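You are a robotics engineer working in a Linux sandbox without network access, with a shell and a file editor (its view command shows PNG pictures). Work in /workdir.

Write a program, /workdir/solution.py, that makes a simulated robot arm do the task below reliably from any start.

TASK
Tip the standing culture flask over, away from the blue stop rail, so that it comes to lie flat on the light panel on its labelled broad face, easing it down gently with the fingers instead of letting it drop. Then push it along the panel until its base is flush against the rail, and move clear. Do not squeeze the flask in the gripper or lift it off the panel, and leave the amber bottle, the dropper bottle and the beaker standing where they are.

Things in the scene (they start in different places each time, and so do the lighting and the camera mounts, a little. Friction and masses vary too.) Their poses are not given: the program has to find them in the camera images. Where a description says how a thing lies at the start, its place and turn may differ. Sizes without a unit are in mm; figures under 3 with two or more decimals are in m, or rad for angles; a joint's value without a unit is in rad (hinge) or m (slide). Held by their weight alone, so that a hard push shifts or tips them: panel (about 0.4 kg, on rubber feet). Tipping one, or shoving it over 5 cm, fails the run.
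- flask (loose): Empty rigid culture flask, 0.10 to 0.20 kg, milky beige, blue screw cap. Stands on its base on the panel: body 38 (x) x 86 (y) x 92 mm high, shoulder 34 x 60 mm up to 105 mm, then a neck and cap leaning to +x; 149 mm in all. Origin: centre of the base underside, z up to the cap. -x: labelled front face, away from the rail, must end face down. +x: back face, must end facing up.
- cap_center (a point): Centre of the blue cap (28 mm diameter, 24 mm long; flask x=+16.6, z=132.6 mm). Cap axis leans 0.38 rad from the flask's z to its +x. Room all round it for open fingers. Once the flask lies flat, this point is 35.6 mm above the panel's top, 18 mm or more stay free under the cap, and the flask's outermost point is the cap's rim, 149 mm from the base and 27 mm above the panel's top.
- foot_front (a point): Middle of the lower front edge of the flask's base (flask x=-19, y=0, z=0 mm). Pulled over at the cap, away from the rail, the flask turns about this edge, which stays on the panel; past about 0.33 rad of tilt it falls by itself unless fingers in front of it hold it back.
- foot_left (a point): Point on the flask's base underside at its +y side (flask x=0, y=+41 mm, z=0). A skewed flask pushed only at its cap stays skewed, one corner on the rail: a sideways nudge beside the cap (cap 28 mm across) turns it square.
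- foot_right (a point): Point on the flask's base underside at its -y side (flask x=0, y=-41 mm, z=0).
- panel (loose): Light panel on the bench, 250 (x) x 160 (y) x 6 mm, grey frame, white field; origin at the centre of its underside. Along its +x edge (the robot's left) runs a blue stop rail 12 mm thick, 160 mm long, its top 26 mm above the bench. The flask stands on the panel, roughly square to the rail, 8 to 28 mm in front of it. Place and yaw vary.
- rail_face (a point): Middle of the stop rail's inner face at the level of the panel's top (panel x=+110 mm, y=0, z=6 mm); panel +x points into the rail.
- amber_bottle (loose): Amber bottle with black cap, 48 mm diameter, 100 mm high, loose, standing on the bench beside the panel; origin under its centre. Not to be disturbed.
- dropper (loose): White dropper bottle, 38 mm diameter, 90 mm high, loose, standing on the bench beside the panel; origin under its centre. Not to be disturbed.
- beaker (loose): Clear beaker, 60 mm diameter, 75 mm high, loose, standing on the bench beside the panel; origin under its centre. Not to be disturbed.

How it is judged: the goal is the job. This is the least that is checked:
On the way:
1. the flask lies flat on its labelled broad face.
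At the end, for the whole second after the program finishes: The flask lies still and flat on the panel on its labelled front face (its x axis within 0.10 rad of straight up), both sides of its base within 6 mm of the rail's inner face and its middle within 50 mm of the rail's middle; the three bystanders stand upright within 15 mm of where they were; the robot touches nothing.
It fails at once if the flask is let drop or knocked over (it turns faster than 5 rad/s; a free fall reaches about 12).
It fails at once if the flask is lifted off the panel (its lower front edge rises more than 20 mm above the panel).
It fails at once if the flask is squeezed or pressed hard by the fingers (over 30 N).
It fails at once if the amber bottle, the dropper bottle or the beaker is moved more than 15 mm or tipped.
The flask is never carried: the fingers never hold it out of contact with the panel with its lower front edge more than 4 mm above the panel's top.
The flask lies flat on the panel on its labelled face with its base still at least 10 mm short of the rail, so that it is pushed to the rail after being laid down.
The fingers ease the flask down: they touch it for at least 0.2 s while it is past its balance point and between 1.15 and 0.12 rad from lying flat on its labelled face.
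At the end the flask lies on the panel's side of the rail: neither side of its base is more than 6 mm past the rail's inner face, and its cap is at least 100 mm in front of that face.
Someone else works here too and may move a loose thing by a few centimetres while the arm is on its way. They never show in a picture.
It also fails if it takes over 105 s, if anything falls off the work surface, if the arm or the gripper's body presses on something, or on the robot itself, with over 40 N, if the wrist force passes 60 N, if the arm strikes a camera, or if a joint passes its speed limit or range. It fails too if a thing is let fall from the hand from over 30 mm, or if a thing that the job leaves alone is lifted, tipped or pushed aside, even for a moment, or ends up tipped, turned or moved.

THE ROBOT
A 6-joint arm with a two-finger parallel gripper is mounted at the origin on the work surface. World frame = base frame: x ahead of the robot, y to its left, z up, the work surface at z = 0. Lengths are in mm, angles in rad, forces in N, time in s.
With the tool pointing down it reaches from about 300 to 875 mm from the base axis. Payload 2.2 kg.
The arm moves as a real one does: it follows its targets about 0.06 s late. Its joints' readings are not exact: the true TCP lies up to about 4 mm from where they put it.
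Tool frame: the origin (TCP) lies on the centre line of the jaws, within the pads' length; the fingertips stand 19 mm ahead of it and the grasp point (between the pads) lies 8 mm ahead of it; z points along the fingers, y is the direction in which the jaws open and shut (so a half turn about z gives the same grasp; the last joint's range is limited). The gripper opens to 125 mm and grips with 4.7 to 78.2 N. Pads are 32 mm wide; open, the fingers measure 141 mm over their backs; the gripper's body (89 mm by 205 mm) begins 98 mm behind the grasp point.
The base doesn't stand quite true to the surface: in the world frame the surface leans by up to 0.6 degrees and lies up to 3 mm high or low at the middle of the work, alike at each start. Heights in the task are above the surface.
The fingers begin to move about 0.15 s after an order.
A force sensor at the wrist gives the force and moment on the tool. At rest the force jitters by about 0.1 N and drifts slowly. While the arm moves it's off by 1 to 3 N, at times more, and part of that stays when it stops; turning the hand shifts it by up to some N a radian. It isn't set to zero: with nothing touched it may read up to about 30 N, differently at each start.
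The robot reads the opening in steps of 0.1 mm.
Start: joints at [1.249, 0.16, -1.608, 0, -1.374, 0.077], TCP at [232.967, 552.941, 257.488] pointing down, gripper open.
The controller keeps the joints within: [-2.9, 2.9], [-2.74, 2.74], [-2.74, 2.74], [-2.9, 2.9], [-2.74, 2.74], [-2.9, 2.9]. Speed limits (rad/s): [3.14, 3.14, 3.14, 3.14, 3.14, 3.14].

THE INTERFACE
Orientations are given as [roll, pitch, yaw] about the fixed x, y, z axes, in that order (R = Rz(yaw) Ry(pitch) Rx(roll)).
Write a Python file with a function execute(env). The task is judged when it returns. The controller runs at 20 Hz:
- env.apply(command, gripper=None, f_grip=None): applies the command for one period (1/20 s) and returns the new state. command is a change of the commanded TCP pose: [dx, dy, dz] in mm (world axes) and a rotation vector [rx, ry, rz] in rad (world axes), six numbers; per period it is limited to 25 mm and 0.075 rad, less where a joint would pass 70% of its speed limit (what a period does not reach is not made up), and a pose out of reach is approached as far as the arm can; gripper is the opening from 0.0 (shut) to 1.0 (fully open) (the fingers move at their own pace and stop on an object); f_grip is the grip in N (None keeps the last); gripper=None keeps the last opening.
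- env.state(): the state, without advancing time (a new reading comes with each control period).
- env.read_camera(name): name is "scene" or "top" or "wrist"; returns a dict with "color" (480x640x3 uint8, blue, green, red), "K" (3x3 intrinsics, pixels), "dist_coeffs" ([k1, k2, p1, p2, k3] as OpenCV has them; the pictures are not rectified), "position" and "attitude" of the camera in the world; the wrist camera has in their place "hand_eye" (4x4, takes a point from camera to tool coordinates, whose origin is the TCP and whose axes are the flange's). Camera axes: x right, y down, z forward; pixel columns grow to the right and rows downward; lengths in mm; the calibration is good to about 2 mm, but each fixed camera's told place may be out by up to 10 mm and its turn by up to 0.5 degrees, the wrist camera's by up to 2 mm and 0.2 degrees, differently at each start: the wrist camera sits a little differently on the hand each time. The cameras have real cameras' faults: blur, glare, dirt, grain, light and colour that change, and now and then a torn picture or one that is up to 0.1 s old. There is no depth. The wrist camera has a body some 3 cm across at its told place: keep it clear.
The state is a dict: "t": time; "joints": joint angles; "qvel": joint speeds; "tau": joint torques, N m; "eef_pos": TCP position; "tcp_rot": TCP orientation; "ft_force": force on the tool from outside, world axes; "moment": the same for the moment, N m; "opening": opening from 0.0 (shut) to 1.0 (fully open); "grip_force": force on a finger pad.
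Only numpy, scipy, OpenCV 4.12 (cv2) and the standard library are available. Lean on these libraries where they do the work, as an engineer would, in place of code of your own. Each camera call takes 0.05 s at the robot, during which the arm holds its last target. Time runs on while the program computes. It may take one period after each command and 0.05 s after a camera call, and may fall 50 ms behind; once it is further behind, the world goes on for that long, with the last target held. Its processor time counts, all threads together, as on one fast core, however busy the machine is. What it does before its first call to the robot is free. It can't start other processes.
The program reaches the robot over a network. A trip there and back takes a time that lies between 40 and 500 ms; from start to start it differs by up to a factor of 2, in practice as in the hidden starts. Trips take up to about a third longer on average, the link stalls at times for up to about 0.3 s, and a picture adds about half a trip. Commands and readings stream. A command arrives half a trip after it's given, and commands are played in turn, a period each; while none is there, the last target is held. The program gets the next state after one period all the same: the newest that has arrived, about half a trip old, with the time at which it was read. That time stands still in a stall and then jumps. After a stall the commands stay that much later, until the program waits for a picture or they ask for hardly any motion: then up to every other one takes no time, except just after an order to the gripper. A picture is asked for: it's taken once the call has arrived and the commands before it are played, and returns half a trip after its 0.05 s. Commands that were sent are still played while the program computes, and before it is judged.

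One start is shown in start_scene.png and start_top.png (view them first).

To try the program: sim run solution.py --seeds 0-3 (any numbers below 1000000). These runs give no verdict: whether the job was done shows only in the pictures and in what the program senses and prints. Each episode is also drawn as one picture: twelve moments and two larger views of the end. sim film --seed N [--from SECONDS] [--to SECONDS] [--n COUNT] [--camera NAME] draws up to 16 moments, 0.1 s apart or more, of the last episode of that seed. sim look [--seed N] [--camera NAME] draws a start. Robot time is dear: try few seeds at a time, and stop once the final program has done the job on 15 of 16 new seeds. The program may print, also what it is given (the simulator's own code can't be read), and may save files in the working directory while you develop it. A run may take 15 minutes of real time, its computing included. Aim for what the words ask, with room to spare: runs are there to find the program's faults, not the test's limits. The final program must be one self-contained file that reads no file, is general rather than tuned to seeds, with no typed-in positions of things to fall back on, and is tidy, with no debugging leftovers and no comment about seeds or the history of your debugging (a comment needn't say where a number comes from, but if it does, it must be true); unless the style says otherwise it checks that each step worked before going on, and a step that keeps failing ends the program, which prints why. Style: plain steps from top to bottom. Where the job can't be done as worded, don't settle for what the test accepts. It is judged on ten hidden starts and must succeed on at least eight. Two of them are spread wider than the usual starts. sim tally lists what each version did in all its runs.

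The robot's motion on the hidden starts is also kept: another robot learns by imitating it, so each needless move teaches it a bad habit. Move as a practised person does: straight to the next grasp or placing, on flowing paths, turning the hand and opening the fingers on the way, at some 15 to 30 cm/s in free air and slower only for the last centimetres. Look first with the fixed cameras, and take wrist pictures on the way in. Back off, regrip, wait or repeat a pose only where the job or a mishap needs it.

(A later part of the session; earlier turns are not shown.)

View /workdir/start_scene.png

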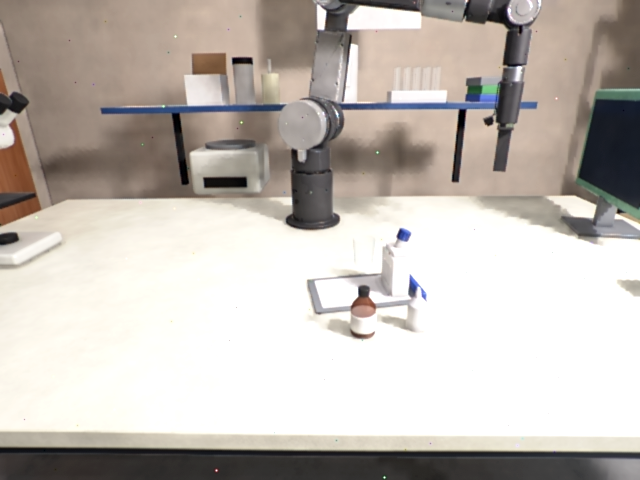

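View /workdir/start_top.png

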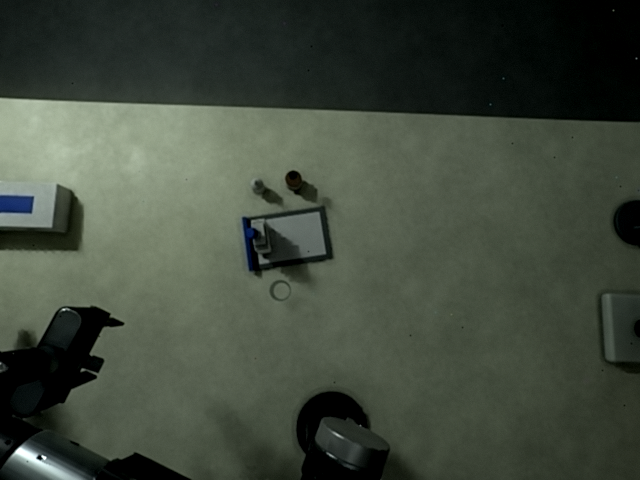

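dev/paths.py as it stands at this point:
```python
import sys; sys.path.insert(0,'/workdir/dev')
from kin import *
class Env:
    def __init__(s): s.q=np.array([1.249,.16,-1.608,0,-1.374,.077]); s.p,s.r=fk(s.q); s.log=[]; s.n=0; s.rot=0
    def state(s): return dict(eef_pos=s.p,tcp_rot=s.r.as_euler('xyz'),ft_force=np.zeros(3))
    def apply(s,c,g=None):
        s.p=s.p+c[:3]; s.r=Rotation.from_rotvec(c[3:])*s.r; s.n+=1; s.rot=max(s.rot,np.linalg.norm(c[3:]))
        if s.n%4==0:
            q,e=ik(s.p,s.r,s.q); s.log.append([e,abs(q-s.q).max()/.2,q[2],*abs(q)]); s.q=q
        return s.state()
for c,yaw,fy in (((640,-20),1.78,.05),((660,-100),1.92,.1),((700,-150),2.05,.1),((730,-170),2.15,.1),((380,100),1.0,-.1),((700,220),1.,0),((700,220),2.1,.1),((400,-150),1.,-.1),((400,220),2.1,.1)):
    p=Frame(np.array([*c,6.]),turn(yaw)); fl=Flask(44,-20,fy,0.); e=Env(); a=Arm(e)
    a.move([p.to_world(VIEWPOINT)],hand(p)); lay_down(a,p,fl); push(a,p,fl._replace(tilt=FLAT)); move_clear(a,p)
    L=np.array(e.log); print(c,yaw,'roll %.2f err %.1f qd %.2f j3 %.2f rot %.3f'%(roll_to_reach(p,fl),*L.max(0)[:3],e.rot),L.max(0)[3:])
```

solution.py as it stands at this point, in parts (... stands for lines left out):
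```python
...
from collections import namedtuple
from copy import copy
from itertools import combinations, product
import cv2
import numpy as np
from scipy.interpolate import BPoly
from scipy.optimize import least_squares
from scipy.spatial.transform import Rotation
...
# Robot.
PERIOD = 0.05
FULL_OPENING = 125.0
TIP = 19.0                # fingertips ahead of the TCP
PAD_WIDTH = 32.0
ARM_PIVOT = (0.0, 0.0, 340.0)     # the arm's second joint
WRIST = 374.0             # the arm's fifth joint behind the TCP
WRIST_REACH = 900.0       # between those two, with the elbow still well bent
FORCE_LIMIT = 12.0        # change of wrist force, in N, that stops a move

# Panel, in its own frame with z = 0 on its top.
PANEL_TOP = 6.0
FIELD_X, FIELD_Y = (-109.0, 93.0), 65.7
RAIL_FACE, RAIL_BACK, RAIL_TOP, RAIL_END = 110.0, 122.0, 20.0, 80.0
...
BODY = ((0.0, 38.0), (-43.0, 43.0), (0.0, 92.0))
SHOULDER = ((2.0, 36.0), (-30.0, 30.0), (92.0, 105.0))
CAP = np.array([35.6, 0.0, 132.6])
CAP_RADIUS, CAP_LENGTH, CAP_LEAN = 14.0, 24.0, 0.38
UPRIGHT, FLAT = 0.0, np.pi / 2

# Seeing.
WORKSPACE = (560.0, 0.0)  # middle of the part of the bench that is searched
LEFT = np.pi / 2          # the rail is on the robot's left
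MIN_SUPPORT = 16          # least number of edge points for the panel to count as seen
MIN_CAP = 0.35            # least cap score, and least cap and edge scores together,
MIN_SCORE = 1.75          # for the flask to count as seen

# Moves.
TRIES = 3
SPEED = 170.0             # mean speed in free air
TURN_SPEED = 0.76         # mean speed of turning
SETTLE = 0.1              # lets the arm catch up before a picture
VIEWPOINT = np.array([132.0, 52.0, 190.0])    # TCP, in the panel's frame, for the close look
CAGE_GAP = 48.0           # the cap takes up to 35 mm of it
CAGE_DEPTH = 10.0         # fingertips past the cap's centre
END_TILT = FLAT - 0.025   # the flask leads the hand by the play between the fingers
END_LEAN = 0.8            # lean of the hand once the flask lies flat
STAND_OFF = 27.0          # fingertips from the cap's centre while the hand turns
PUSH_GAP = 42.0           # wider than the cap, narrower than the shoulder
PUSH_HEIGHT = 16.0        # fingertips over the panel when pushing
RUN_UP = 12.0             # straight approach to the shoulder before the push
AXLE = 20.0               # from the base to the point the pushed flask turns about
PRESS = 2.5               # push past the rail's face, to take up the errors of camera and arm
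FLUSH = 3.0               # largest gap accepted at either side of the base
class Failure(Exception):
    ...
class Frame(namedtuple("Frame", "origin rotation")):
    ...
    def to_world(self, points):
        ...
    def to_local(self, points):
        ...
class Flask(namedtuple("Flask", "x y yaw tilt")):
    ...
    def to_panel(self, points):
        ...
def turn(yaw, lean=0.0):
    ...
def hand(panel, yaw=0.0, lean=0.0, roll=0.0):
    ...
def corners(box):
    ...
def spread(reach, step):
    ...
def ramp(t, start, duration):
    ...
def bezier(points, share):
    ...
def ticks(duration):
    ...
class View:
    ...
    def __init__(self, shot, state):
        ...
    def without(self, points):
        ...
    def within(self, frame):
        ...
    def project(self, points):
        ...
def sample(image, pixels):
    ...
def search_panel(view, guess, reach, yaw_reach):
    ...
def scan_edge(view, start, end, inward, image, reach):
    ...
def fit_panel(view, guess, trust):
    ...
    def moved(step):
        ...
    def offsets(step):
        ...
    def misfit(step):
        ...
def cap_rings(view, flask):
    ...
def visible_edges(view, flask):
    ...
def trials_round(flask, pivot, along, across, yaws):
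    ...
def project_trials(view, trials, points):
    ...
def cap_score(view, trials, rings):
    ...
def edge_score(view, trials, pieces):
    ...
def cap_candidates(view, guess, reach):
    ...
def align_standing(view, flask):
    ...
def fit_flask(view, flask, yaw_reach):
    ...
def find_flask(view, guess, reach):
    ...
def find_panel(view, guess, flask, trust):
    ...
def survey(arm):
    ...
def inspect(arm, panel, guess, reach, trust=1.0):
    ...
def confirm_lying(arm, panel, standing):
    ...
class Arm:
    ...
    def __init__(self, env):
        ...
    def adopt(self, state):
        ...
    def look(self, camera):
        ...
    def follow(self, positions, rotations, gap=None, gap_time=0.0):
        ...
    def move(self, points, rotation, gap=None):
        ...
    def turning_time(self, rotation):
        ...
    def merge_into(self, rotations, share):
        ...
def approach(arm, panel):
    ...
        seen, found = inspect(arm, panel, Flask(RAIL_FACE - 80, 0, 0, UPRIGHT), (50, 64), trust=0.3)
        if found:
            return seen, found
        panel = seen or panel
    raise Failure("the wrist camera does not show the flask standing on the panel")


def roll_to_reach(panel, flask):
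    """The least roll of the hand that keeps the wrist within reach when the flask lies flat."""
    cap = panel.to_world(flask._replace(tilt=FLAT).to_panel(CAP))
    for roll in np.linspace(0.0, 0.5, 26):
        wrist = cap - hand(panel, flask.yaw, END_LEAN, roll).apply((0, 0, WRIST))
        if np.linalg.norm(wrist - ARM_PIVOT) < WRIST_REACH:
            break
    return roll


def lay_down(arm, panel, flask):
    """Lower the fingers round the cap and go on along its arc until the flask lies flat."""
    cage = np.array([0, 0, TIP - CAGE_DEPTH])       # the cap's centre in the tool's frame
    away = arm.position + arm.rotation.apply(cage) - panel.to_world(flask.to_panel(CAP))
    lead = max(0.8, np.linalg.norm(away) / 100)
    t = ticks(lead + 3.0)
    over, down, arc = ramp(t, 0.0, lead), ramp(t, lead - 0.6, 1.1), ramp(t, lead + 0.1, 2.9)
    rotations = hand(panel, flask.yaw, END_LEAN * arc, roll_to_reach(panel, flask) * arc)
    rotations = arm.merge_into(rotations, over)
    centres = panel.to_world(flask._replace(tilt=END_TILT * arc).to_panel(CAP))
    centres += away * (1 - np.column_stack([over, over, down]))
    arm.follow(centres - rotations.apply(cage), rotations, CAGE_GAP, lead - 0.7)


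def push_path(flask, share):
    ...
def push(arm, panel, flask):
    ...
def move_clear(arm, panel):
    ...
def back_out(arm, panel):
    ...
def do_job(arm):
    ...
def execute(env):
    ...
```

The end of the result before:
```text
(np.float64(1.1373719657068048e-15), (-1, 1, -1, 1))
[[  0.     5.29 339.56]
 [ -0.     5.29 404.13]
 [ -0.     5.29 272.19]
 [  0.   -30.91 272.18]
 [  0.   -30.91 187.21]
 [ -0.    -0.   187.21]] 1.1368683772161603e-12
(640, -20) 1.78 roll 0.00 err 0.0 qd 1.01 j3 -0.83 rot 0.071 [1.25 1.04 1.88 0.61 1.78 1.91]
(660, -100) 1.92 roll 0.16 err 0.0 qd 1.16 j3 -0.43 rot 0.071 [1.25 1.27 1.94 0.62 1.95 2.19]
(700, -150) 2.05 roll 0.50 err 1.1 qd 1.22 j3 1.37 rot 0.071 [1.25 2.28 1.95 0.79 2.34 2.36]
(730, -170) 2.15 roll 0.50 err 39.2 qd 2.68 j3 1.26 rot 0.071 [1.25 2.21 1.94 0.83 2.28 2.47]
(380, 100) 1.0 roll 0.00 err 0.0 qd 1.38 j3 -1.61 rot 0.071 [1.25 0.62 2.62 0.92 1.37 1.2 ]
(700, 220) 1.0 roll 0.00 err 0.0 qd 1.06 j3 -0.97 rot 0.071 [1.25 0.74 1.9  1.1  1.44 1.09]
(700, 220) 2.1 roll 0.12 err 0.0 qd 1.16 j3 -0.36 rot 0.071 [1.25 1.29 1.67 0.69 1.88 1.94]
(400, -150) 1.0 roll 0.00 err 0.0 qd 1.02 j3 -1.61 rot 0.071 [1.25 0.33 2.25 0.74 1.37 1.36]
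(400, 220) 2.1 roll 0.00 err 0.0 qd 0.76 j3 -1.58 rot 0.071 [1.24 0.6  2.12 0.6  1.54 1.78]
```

```bash
cd /workdir; cat > dev/p2.py <<'E'
import sys; sys.path.insert(0,'/workdir')
from solution import *
class Env:
    def __init__(s,p,r): s.p,s.r=p,r; s.log=[]
    def state(s): return dict(eef_pos=s.p,tcp_rot=s.r.as_euler('xyz'),ft_force=np.zeros(3))
    def apply(s,c,g=None):
        s.p=s.p+c[:3]; s.r=Rotation.from_rotvec(c[3:])*s.r; s.log.append(np.linalg.norm(s.p-s.r.apply([0,0,374])-ARM_PIVOT)); return s.state()
for c,yaw,fy in (((660,-100),1.92,.1),((700,-150),2.05,.1),((730,-170),2.15,.1)):
    p=Frame(np.array([*c,6.]),turn(yaw)); fl=Flask(44,-20,fy,0.); e=Env(p.to_world(VIEWPOINT),hand(p)); a=Arm(e)
    lay_down(a,p,fl); n=len(e.log); push(a,p,fl._replace(tilt=FLAT)); L=np.array(e.log).astype(int); print(L[20:n:5],L[n::5])
E
python3 dev/p2.py
```

```text
[677 674 679 693 716 749 788 826 858 881 894 899] [900 906 918 922 913 886 842 796 763 748 745 742 735 722 709 699 693 692]
[709 706 711 724 747 780 816 851 878 896 905 909] [909 915 929 942 951 945 919 879 840 815 804 802 798 789 773 758 746 741
 740]
[733 730 737 754 784 823 866 906 936 957 967 971] [ 971  978  992 1003 1008  997  966  922  880  853  842  840  836  825
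  809  792  780  774  772]
```

```bash
cd /workdir; python3 - <<'E'
s=open('solution.py').read()
a=s.index('def roll_to_reach'); b=s.index('def lay_down')
s=s[:a]+'''def end_attitude(panel, flask):
    """Lean and roll of the hand once the flask lies flat.

    Far from the robot, lean is traded for roll, so that the wrist stays within reach
    even when the fingers are drawn off the cap.
    """
    cap = panel.to_world(flask._replace(tilt=FLAT).to_panel(CAP))
    for lean, roll in np.linspace((END_LEAN, 0.0), (END_LEAN - 0.12, 0.4), 21):
        wrist = cap - hand(panel, flask.yaw, lean, roll).apply((0, 0, STAND_OFF + TIP + WRIST))
        if np.linalg.norm(wrist - ARM_PIVOT) < WRIST_REACH:
            break
    return lean, roll


'''+s[b:]
s=s.replace('''    rotations = hand(panel, flask.yaw, END_LEAN * arc, roll_to_reach(panel, flask) * arc)
    rotations = arm.merge_into(rotations, over)
''','''    lean, roll = end_attitude(panel, flask)
    rotations = arm.merge_into(hand(panel, flask.yaw, lean * arc, roll * arc), over)
''').replace("WRIST_REACH = 900.0       # between those two, with the elbow still well bent","WRIST_REACH = 915.0       # between those two, with the elbow still bent")
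open('solution.py','w').write(s)
E
sed -i 's/roll_to_reach(p,fl)/end_attitude(p,fl)[1]/' dev/paths.py; python3 dev/p2.py; python3 dev/paths.py | tail -9
cat solution.py - > dev/fc.py <<'E'
WRIST_REACH=0
E
cat dev/tail.py >> dev/fc.py; sim run dev/fc.py --seeds 16,17; python3 dev/t1.py 17 18
```

View /workdir/pics/v.png

```text
[677 674 679 693 716 748 786 823 854 877 890 894] [895 901 913 915 905 877 833 790 760 747 744 741 734 720 707 698 693 692]
[709 706 711 724 747 777 812 845 872 890 899 903] [903 909 921 931 935 922 892 854 824 807 803 800 794 780 764 751 742 740]
[733 730 737 753 781 819 860 898 928 948 959 963] [963 969 981 989 989 971 936 895 862 845 841 838 831 817 799 785 775 772]
(640, -20) 1.78 roll 0.00 err 0.0 qd 1.01 j3 -0.83 rot 0.071 [1.25 1.04 1.88 0.61 1.78 1.91]
(660, -100) 1.92 roll 0.14 err 0.0 qd 1.15 j3 -0.49 rot 0.071 [1.25 1.23 1.94 0.58 1.92 2.19]
(700, -150) 2.05 roll 0.40 err 0.0 qd 1.21 j3 -0.31 rot 0.071 [1.25 1.32 1.95 0.67 1.9  2.36]
(730, -170) 2.15 roll 0.40 err 26.7 qd 2.47 j3 1.26 rot 0.071 [1.25 2.21 1.94 0.69 2.28 2.47]
(380, 100) 1.0 roll 0.00 err 0.0 qd 1.38 j3 -1.61 rot 0.071 [1.25 0.62 2.62 0.92 1.37 1.2 ]
(700, 220) 1.0 roll 0.00 err 0.0 qd 1.06 j3 -0.97 rot 0.071 [1.25 0.74 1.9  1.1  1.44 1.09]
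(700, 220) 2.1 roll 0.12 err 0.0 qd 1.14 j3 -0.44 rot 0.071 [1.25 1.24 1.67 0.66 1.84 1.94]
(400, -150) 1.0 roll 0.00 err 0.0 qd 1.02 j3 -1.61 rot 0.071 [1.25 0.33 2.25 0.74 1.37 1.36]
(400, 220) 2.1 roll 0.00 err 0.0 qd 0.76 j3 -1.58 rot 0.071 [1.24 0.6  2.12 0.6  1.54 1.78]
seed 16: ran (16.31 s, 0.39 s of it while the program computed)
  peaks (forces smoothed over 0.04 s; joint_speed as a share of its limit): {'wrist_N': 2.48, 'joint_speed': 0.26}
  printed:
    The flask stands 16 mm from the rail, -20 mm off its middle, turned by 0.06 rad.
    It lies 54 mm from the rail, turned by 0.05 rad.
    The base's sides are -0.0 and 0.0 mm from the rail.
    Done.
    saved r018_24822
seed 17: ran (15.57 s, 0.38 s of it while the program computed)
  peaks (forces smoothed over 0.04 s; joint_speed as a share of its limit): {'wrist_N': 1.92, 'joint_speed': 0.28}
  printed:
    The flask stands 24 mm from the rail, -5 mm off its middle, turned by 0.02 rad.
    It lies 62 mm from the rail, turned by -0.02 rad.
    The base's sides are -0.9 and -1.1 mm from the rail.
    Done.
    saved r017_52664
seed 16 drawn, picture: /workdir/pics/film_21_16.png
seed 17 drawn, picture: /workdir/pics/film_21_17.png
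2 run
run 17 4
   top [505.1 -82.4   6. ] [-0.     0.     1.474] 72 Fmax 3.9
   panel [512.7 -94.1   8.7] [0.    0.016 1.472] 63
   flask [47.505 -5.079  0.02   0.     1.128  0.973]
   t 0.27
   flask [ 58.516 -11.109  -0.022   1.571   1.712   0.878]
   panel [513.  -90.9   6.9] [0.    0.015 1.475] 24
   flask [110.99   -9.546  -0.003   1.571   2.512   0.848]
run 18 4
   top [537.2 -98.8   6. ] [-0.     0.     1.457] 72 Fmax 3.4
   panel [537.3 -92.2   8.2] [0.001 0.015 1.457] 72
   flask [ 55.553 -20.436   0.06    0.      1.909   0.971]
   t 0.28
   flask [ 62.649 -22.238   0.049   1.571   2.035   0.884]
   panel [539.3 -91.8   6.8] [0.001 0.014 1.46 ] 29
   flask [110.    -21.238   0.      1.571   2.616   0.853]
```

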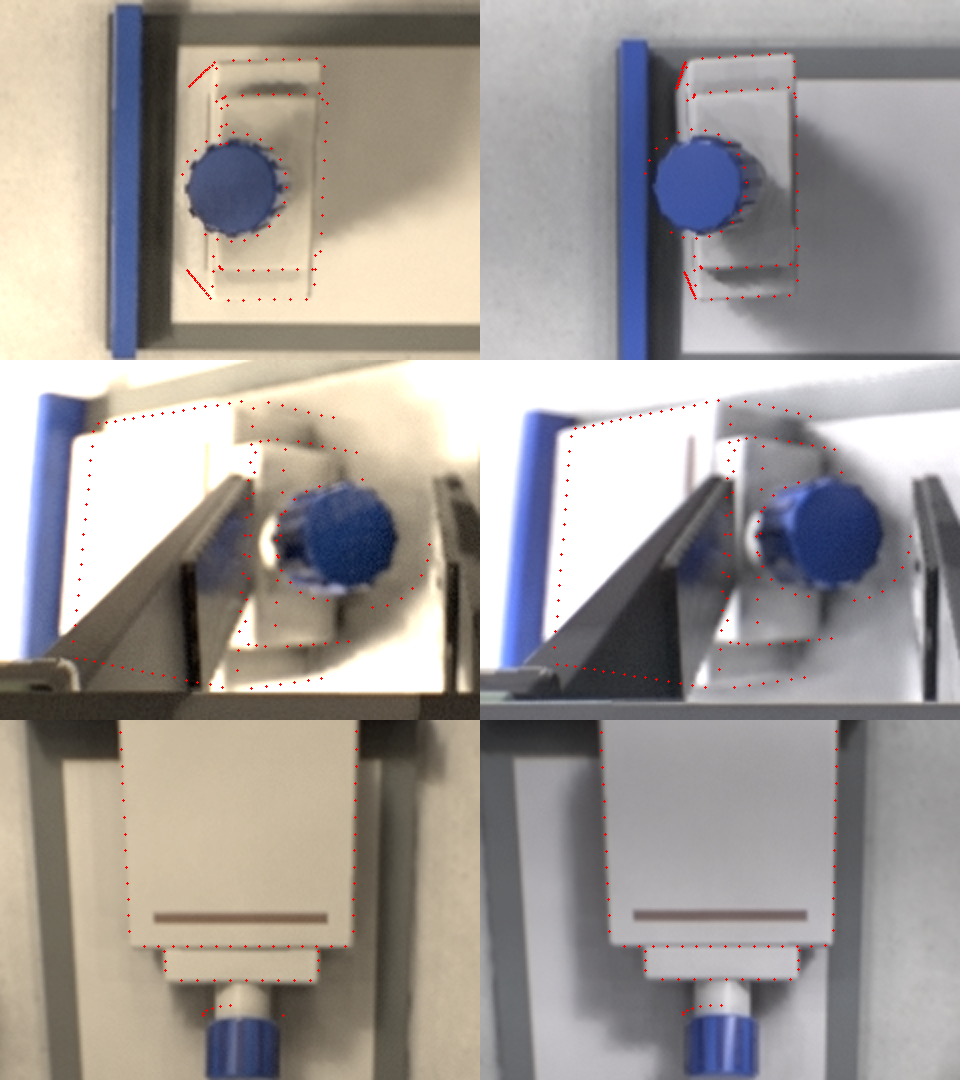

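```bash
cd /workdir; sed -i 's/MIN_SCORE = 1.75/MIN_SCORE = 1.55/' solution.py; md5sum solution.py; sim run solution.py --seeds 100-107 | grep -v drawn
```

```text
1166c276f5a3708421b84ed5ebab30f7  solution.py
seed 100: ran (14.61 s, 0.38 s of it while the program computed)
  peaks (forces smoothed over 0.04 s; joint_speed as a share of its limit): {'wrist_N': 1.98, 'joint_speed': 0.32}
  printed:
    The flask stands 11 mm from the rail, 2 mm off its middle, turned by 0.07 rad.
    It lies 49 mm from the rail, turned by 0.06 rad.
    The base's sides are -0.8 and -1.2 mm from the rail.
    Done.
seed 101: ran (15.26 s, 0.38 s of it while the program computed)
  peaks (forces smoothed over 0.04 s; joint_speed as a share of its limit): {'wrist_N': 2.06, 'joint_speed': 0.26}
  printed:
    The flask stands 22 mm from the rail, 17 mm off its middle, turned by -0.03 rad.
    It lies 60 mm from the rail, turned by -0.02 rad.
    The base's sides are -0.5 and -0.5 mm from the rail.
    Done.
seed 102: ran (14.38 s, 0.36 s of it while the program computed)
  peaks (forces smoothed over 0.04 s; joint_speed as a share of its limit): {'wrist_N': 1.83, 'joint_speed': 0.34}
  printed:
    The flask stands 16 mm from the rail, -2 mm off its middle, turned by 0.01 rad.
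    It lies 54 mm from the rail, turned by 0.00 rad.
    The base's sides are -0.2 and 0.2 mm from the rail.
    Done.
seed 103: ran (15.67 s, 0.35 s of it while the program computed)
  peaks (forces smoothed over 0.04 s; joint_speed as a share of its limit): {'wrist_N': 2.22, 'joint_speed': 0.29}
  printed:
    The flask stands 14 mm from the rail, -17 mm off its middle, turned by 0.00 rad.
    It lies 52 mm from the rail, turned by 0.01 rad.
    The base's sides are 0.2 and -0.2 mm from the rail.
    Done.
seed 104: ran (14.54 s, 0.33 s of it while the program computed)
  peaks (forces smoothed over 0.04 s; joint_speed as a share of its limit): {'wrist_N': 1.85, 'joint_speed': 0.37}
  printed:
    The flask stands 20 mm from the rail, 11 mm off its middle, turned by -0.02 rad.
    It lies 58 mm from the rail, turned by -0.02 rad.
    The base's sides are -0.5 and -0.5 mm from the rail.
    Done.
seed 105: ran (14.97 s, 0.34 s of it while the program computed)
  peaks (forces smoothed over 0.04 s; joint_speed as a share of its limit): {'wrist_N': 3.03, 'joint_speed': 0.26}
  printed:
    The flask stands 21 mm from the rail, -11 mm off its middle, turned by -0.02 rad.
    It lies 59 mm from the rail, turned by 0.00 rad.
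    The base's sides are 1.0 and 1.0 mm from the rail.
    Done.
seed 106: ran (15.91 s, 0.39 s of it while the program computed)
  peaks (forces smoothed over 0.04 s; joint_speed as a share of its limit): {'wrist_N': 2.72, 'joint_speed': 0.27}
  printed:
    The flask stands 11 mm from the rail, -14 mm off its middle, turned by -0.05 rad.
    It lies 49 mm from the rail, turned by -0.05 rad.
    The base's sides are 0.2 and -0.2 mm from the rail.
    Done.
seed 107: ran (14.77 s, 0.48 s of it while the program computed)
  peaks (forces smoothed over 0.04 s; joint_speed as a share of its limit): {'wrist_N': 2.52, 'joint_speed': 0.25}
  printed:
    The flask stands 19 mm from the rail, -19 mm off its middle, turned by 0.08 rad.
    It lies 57 mm from the rail, turned by 0.08 rad.
    The base's sides are -0.4 and -0.6 mm from the rail.
    Done.
8 run
```

```bash
cd /workdir; sim run solution.py --seeds 108-115 | grep -v drawn
cat > dev/ends.py <<'E'
import subprocess,cv2,numpy as np,re,glob,os
t=[];w=[]
for s in range(100,116):
    r=subprocess.run(f'sim film --seed {s} --n 2 --camera scene',shell=True,capture_output=True,text=True).stdout
    im=cv2.imread(re.search(r'/\S+png',r).group(0))
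    a,b=[cv2.cvtColor(im[180:360,x+190:x+450],cv2.COLOR_BGR2GRAY) for x in (0,600)]
    t.append(cv2.resize(cv2.merge([a,a,b]),None,fx=1.8,fy=1.8))
    f=cv2.imread(max(glob.glob(f'pics/film_*_{s}.png'),key=os.path.getmtime)); w.append(f[690:1000,50:520])
for n,x in (('v',t),('w',w)): cv2.imwrite(f'pics/{n}.png',np.vstack([np.hstack(x[i:i+4]) for i in (0,4,8,12)]))
E
python3 dev/ends.py
```

View /workdir/pics/w.png

View /workdir/pics/v.png

```text
seed 108: ran (15.37 s, 0.38 s of it while the program computed)
  peaks (forces smoothed over 0.04 s; joint_speed as a share of its limit): {'wrist_N': 2.0, 'joint_speed': 0.24}
  printed:
    The flask stands 22 mm from the rail, -18 mm off its middle, turned by 0.06 rad.
    It lies 60 mm from the rail, turned by 0.05 rad.
    The base's sides are -0.5 and -0.5 mm from the rail.
    Done.
seed 109: ran (14.39 s, 0.41 s of it while the program computed)
  peaks (forces smoothed over 0.04 s; joint_speed as a share of its limit): {'wrist_N': 3.34, 'joint_speed': 0.31}
  printed:
    The flask stands 15 mm from the rail, -12 mm off its middle, turned by 0.01 rad.
    It lies 53 mm from the rail, turned by -0.00 rad.
    The base's sides are 1.8 and 1.2 mm from the rail.
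    Done.
seed 110: ran (15.53 s, 0.36 s of it while the program computed)
  peaks (forces smoothed over 0.04 s; joint_speed as a share of its limit): {'wrist_N': 2.29, 'joint_speed': 0.27}
  printed:
    The flask stands 23 mm from the rail, 15 mm off its middle, turned by 0.02 rad.
    It lies 61 mm from the rail, turned by 0.04 rad.
    The base's sides are -1.1 and -0.9 mm from the rail.
    Done.
seed 111: ran (15.22 s, 0.39 s of it while the program computed)
  peaks (forces smoothed over 0.04 s; joint_speed as a share of its limit): {'wrist_N': 3.69, 'joint_speed': 0.25}
  printed:
    The flask stands 14 mm from the rail, -17 mm off its middle, turned by 0.08 rad.
    It lies 52 mm from the rail, turned by 0.08 rad.
    The base's sides are -0.4 and -0.6 mm from the rail.
    Done.
seed 112: ran (15.38 s, 0.38 s of it while the program computed)
  peaks (forces smoothed over 0.04 s; joint_speed as a share of its limit): {'wrist_N': 1.93, 'joint_speed': 0.29}
  printed:
    The flask stands 26 mm from the rail, 2 mm off its middle, turned by -0.06 rad.
    It lies 64 mm from the rail, turned by -0.04 rad.
    The base's sides are -0.5 and -0.5 mm from the rail.
    Done.
seed 113: ran (16.37 s, 0.48 s of it while the program computed)
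  peaks (forces smoothed over 0.04 s; joint_speed as a share of its limit): {'wrist_N': 2.05, 'joint_speed': 0.28}
  printed:
    The flask stands 19 mm from the rail, 21 mm off its middle, turned by -0.06 rad.
    It lies 57 mm from the rail, turned by -0.04 rad.
    The base's sides are -0.5 and -0.5 mm from the rail.
    Done.
seed 114: ran (15.62 s, 0.51 s of it while the program computed)
  peaks (forces smoothed over 0.04 s; joint_speed as a share of its limit): {'wrist_N': 2.8, 'joint_speed': 0.28}
  printed:
    The flask stands 15 mm from the rail, 5 mm off its middle, turned by 0.01 rad.
    It lies 53 mm from the rail, turned by -0.02 rad.
    The base's sides are -1.2 and -0.8 mm from the rail.
    Done.
seed 115: ran (14.36 s, 0.34 s of it while the program computed)
  peaks (forces smoothed over 0.04 s; joint_speed as a share of its limit): {'wrist_N': 3.39, 'joint_speed': 0.24}
  printed:
    The flask stands 26 mm from the rail, -16 mm off its middle, turned by -0.01 rad.
    It lies 64 mm from the rail, turned by -0.02 rad.
    The base's sides are 0.2 and -0.2 mm from the rail.
    Done.
8 run
```

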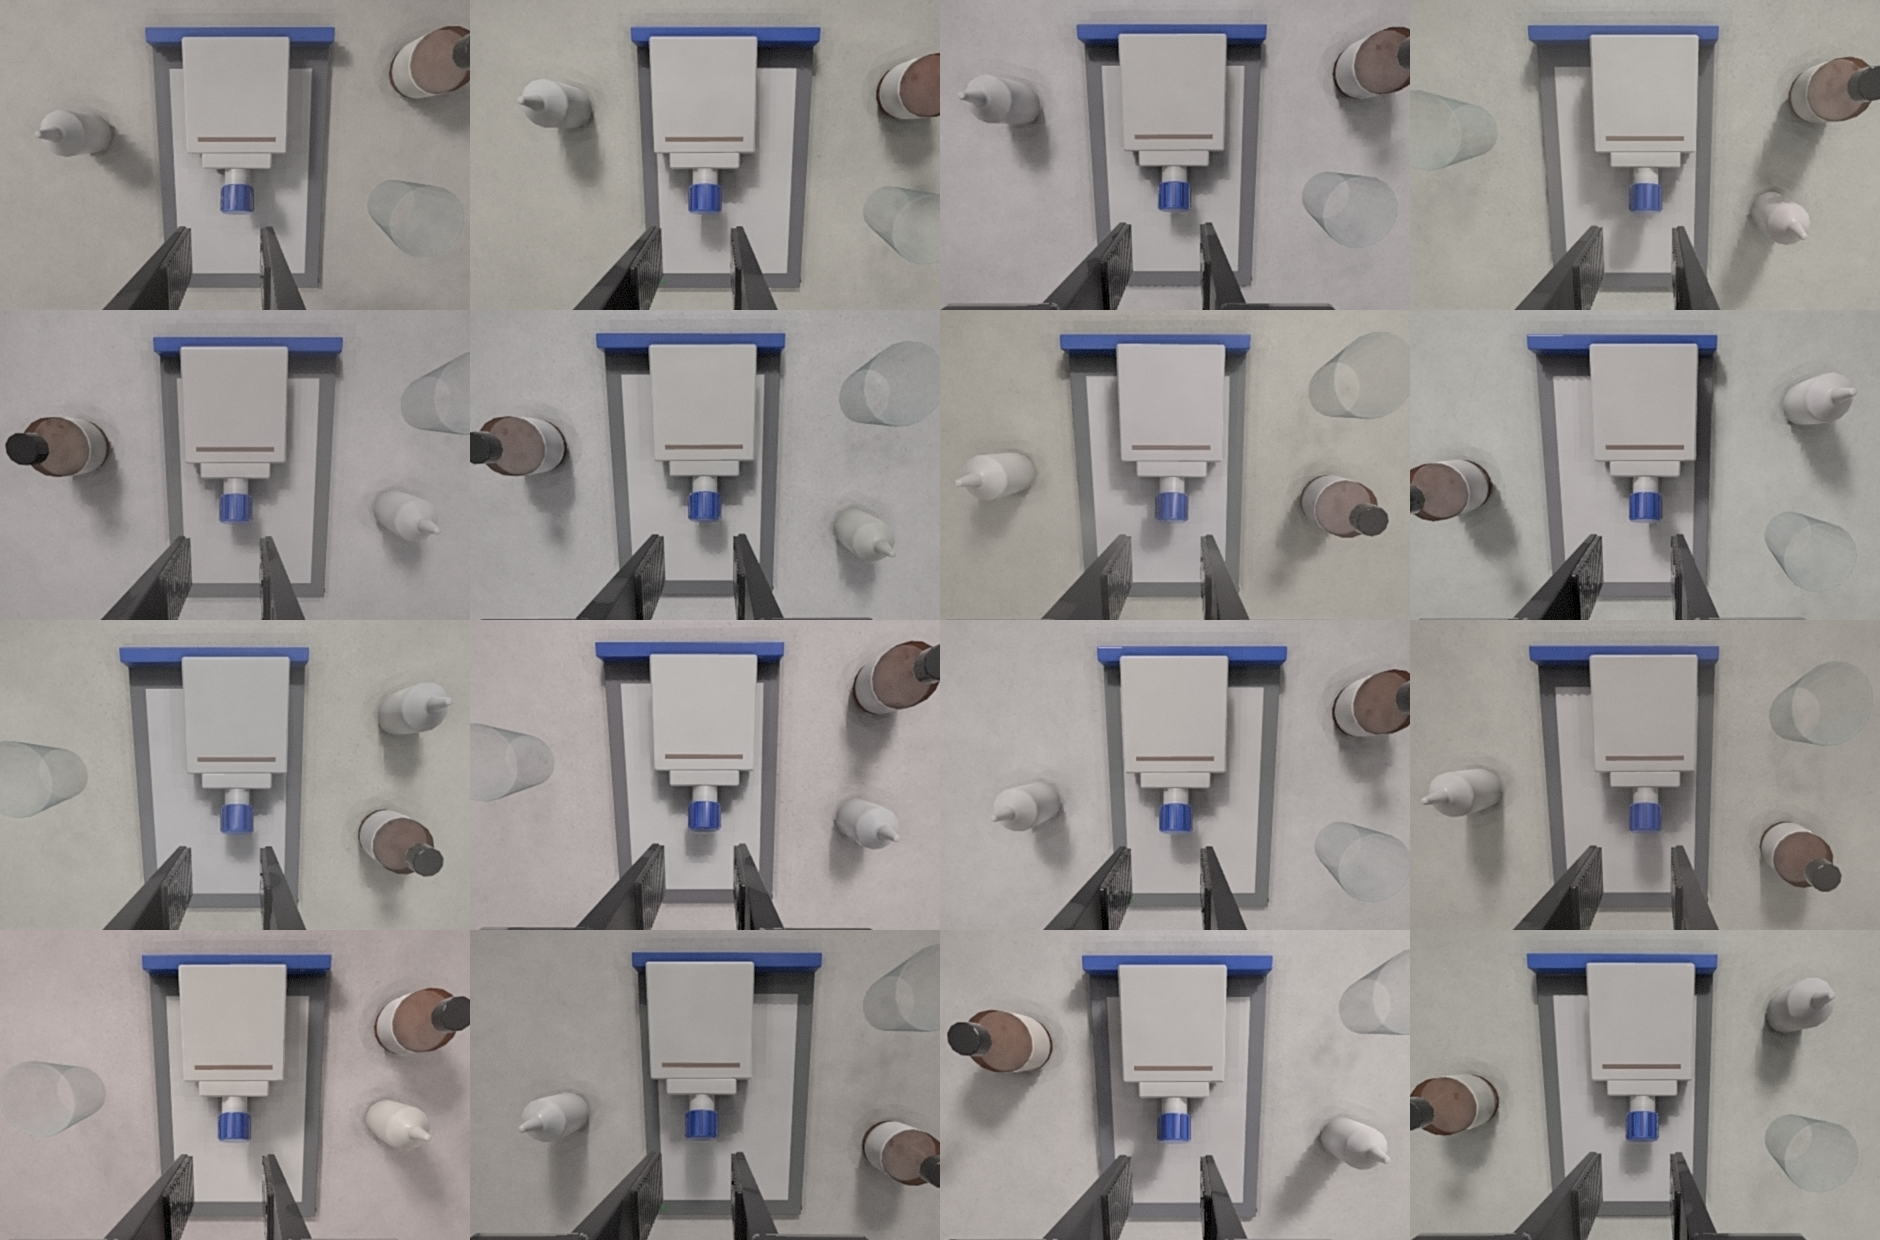

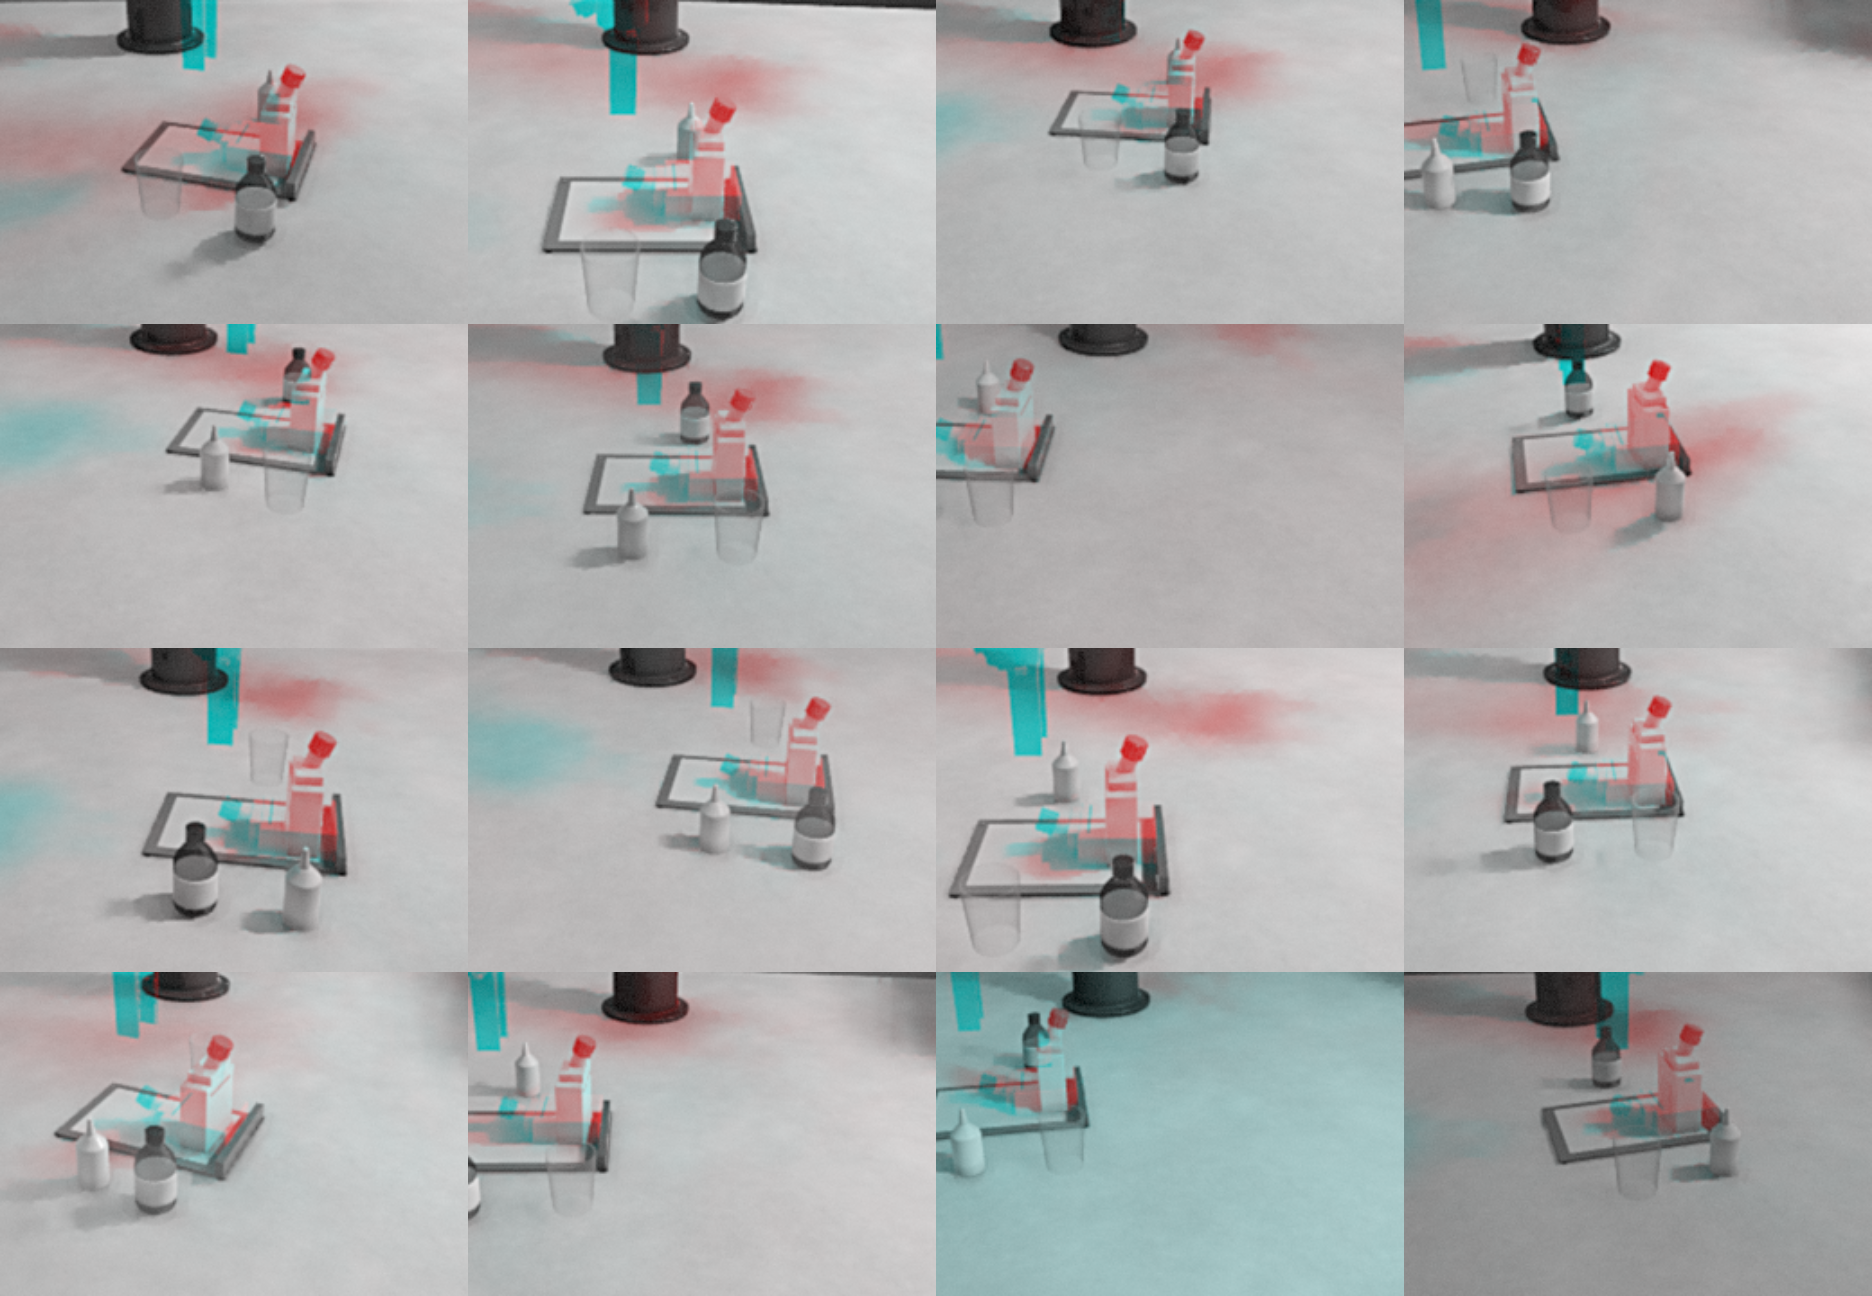

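```bash
cd /workdir; f=$(sim film --seed 109 --from 4.6 --to 6.1 --n 16 --camera scene | grep -o '/\S*png'); python3 -c "
import cv2,numpy as np
im=cv2.imread('$f');t=[cv2.resize(im[r*225+85:r*225+145,c*300+130:c*300+210],None,fx=5,fy=5,interpolation=cv2.INTER_CUBIC) for r in range(4) for c in range(4)]
cv2.imwrite('pics/v.png',np.vstack([np.hstack(t[i:i+4]) for i in (0,4,8,12)]))"; sim tally; md5sum solution.py; grep -n "print\|open(" solution.py
```

View /workdir/pics/v.png

```text
version 1, dev/probe.py: 1 runs, on seeds 1; peak wrist force 1 N, highest fall 0 mm, largest shift of a thing to be left alone 0 mm
version 2, dev/rec.py: 2 runs, on seeds 1-2; peak wrist force 4 N, highest fall 0 mm, largest shift of a thing to be left alone 0 mm
version 3, dev/rec.py: 4 runs, on seeds 2-5; peak wrist force 44 N, highest fall 0 mm, largest shift of a thing to be left alone 0 mm
version 4, dev/rec.py: 2 runs, on seeds 4-5; peak wrist force 2 N, highest fall 0 mm, largest shift of a thing to be left alone 0 mm
version 5, dev/rec.py: 4 runs, on seeds 6-9; peak wrist force 3 N, highest fall 0 mm, largest shift of a thing to be left alone 0 mm
version 6, dev/rec.py: 4 runs, on seeds 10-13; peak wrist force 3 N, highest fall 0 mm, largest shift of a thing to be left alone 0 mm
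version 7, dev/fa.py: 1 runs, on seeds 14; peak wrist force 3 N, highest fall 0 mm, largest shift of a thing to be left alone 0 mm
version 8, dev/fb.py: 1 runs, on seeds 15; peak wrist force 4 N, highest fall 0 mm, largest shift of a thing to be left alone 0 mm
version 9, dev/fc.py: 2 runs, on seeds 16-17; peak wrist force 2 N, highest fall 0 mm, largest shift of a thing to be left alone 0 mm
version 10, solution.py as it stands: 16 runs, on seeds 100-115; peak wrist force 4 N, highest fall 0 mm, largest shift of a thing to be left alone 0 mm
1166c276f5a3708421b84ed5ebab30f7  solution.py
552:        print(f"The flask stands {RAIL_FACE - standing.x - BODY[0][1]:.0f} mm from the rail, "
558:        print("The flask is not seen lying between the fingers; looking from above.")
566:    print(f"It lies {RAIL_FACE - flask.x:.0f} mm from the rail, turned by {flask.yaw:.2f} rad.")
576:        print(f"The base's sides are {gaps[0]:.1f} and {gaps[1]:.1f} mm from the rail.")
585:        print("Done.")
587:        print(f"Stopped: {reason}.")
```

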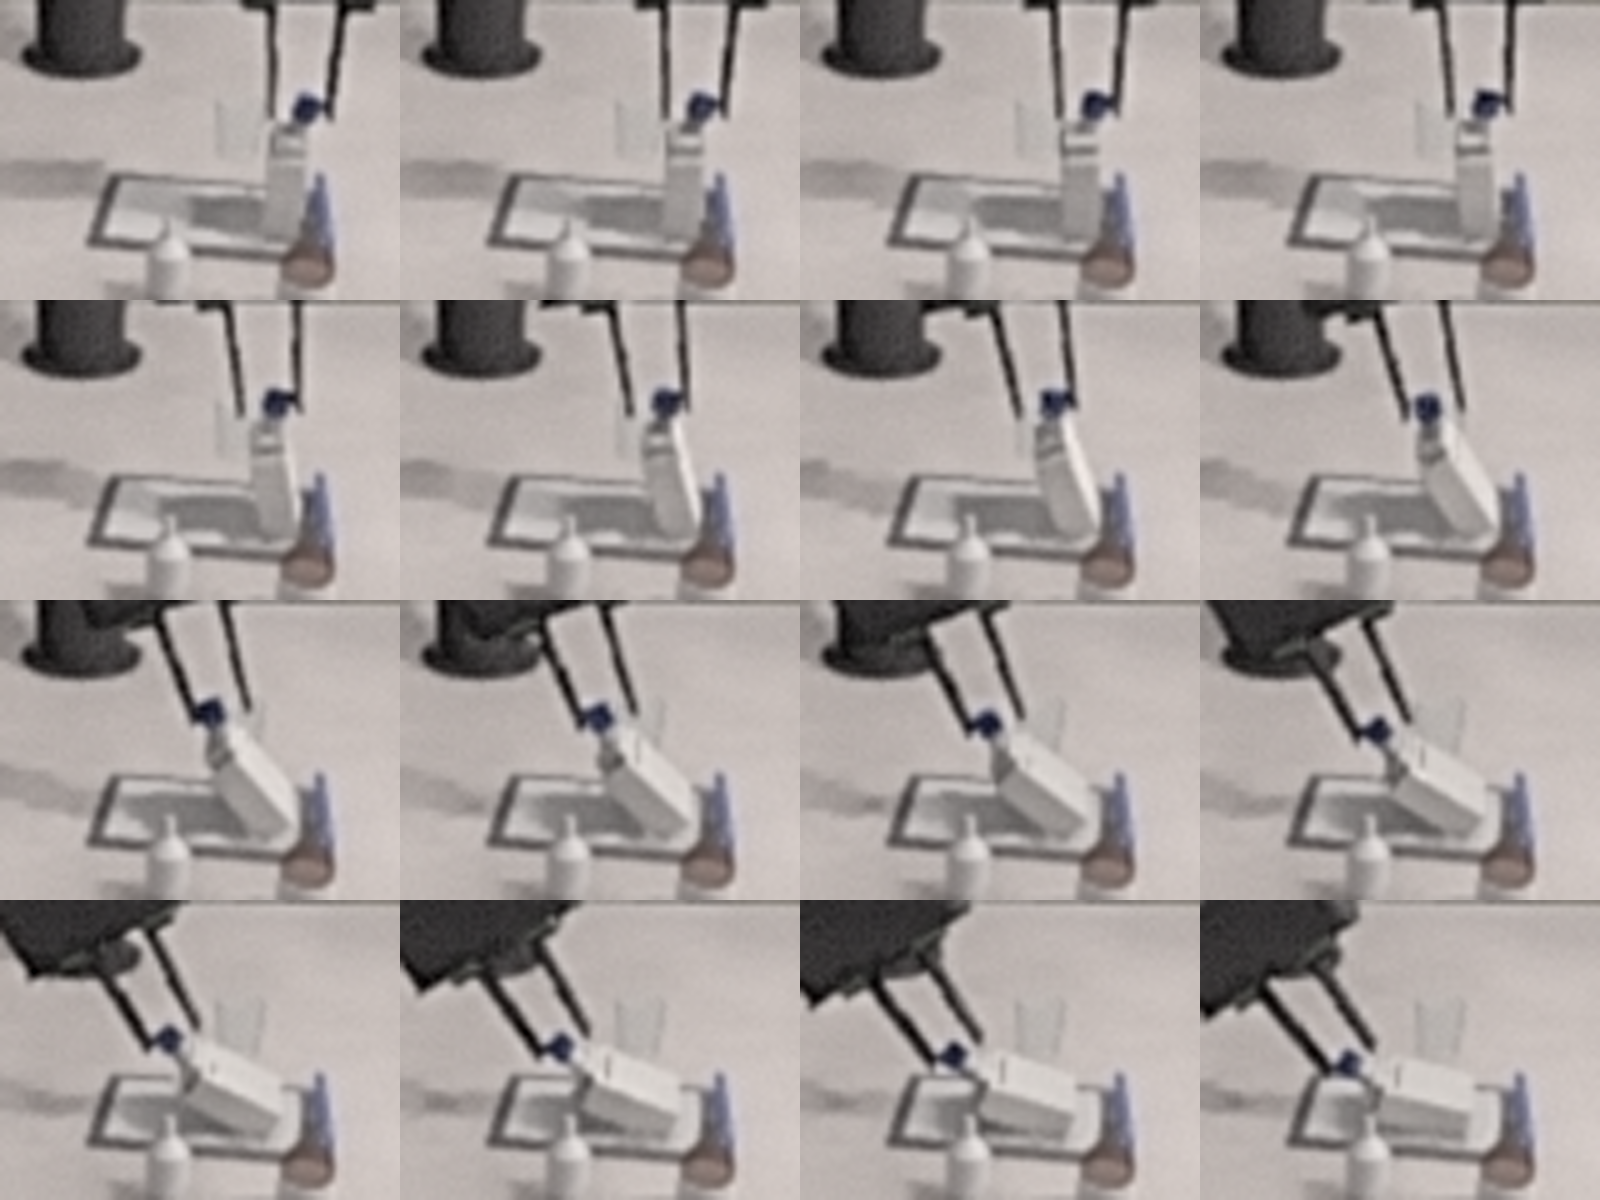

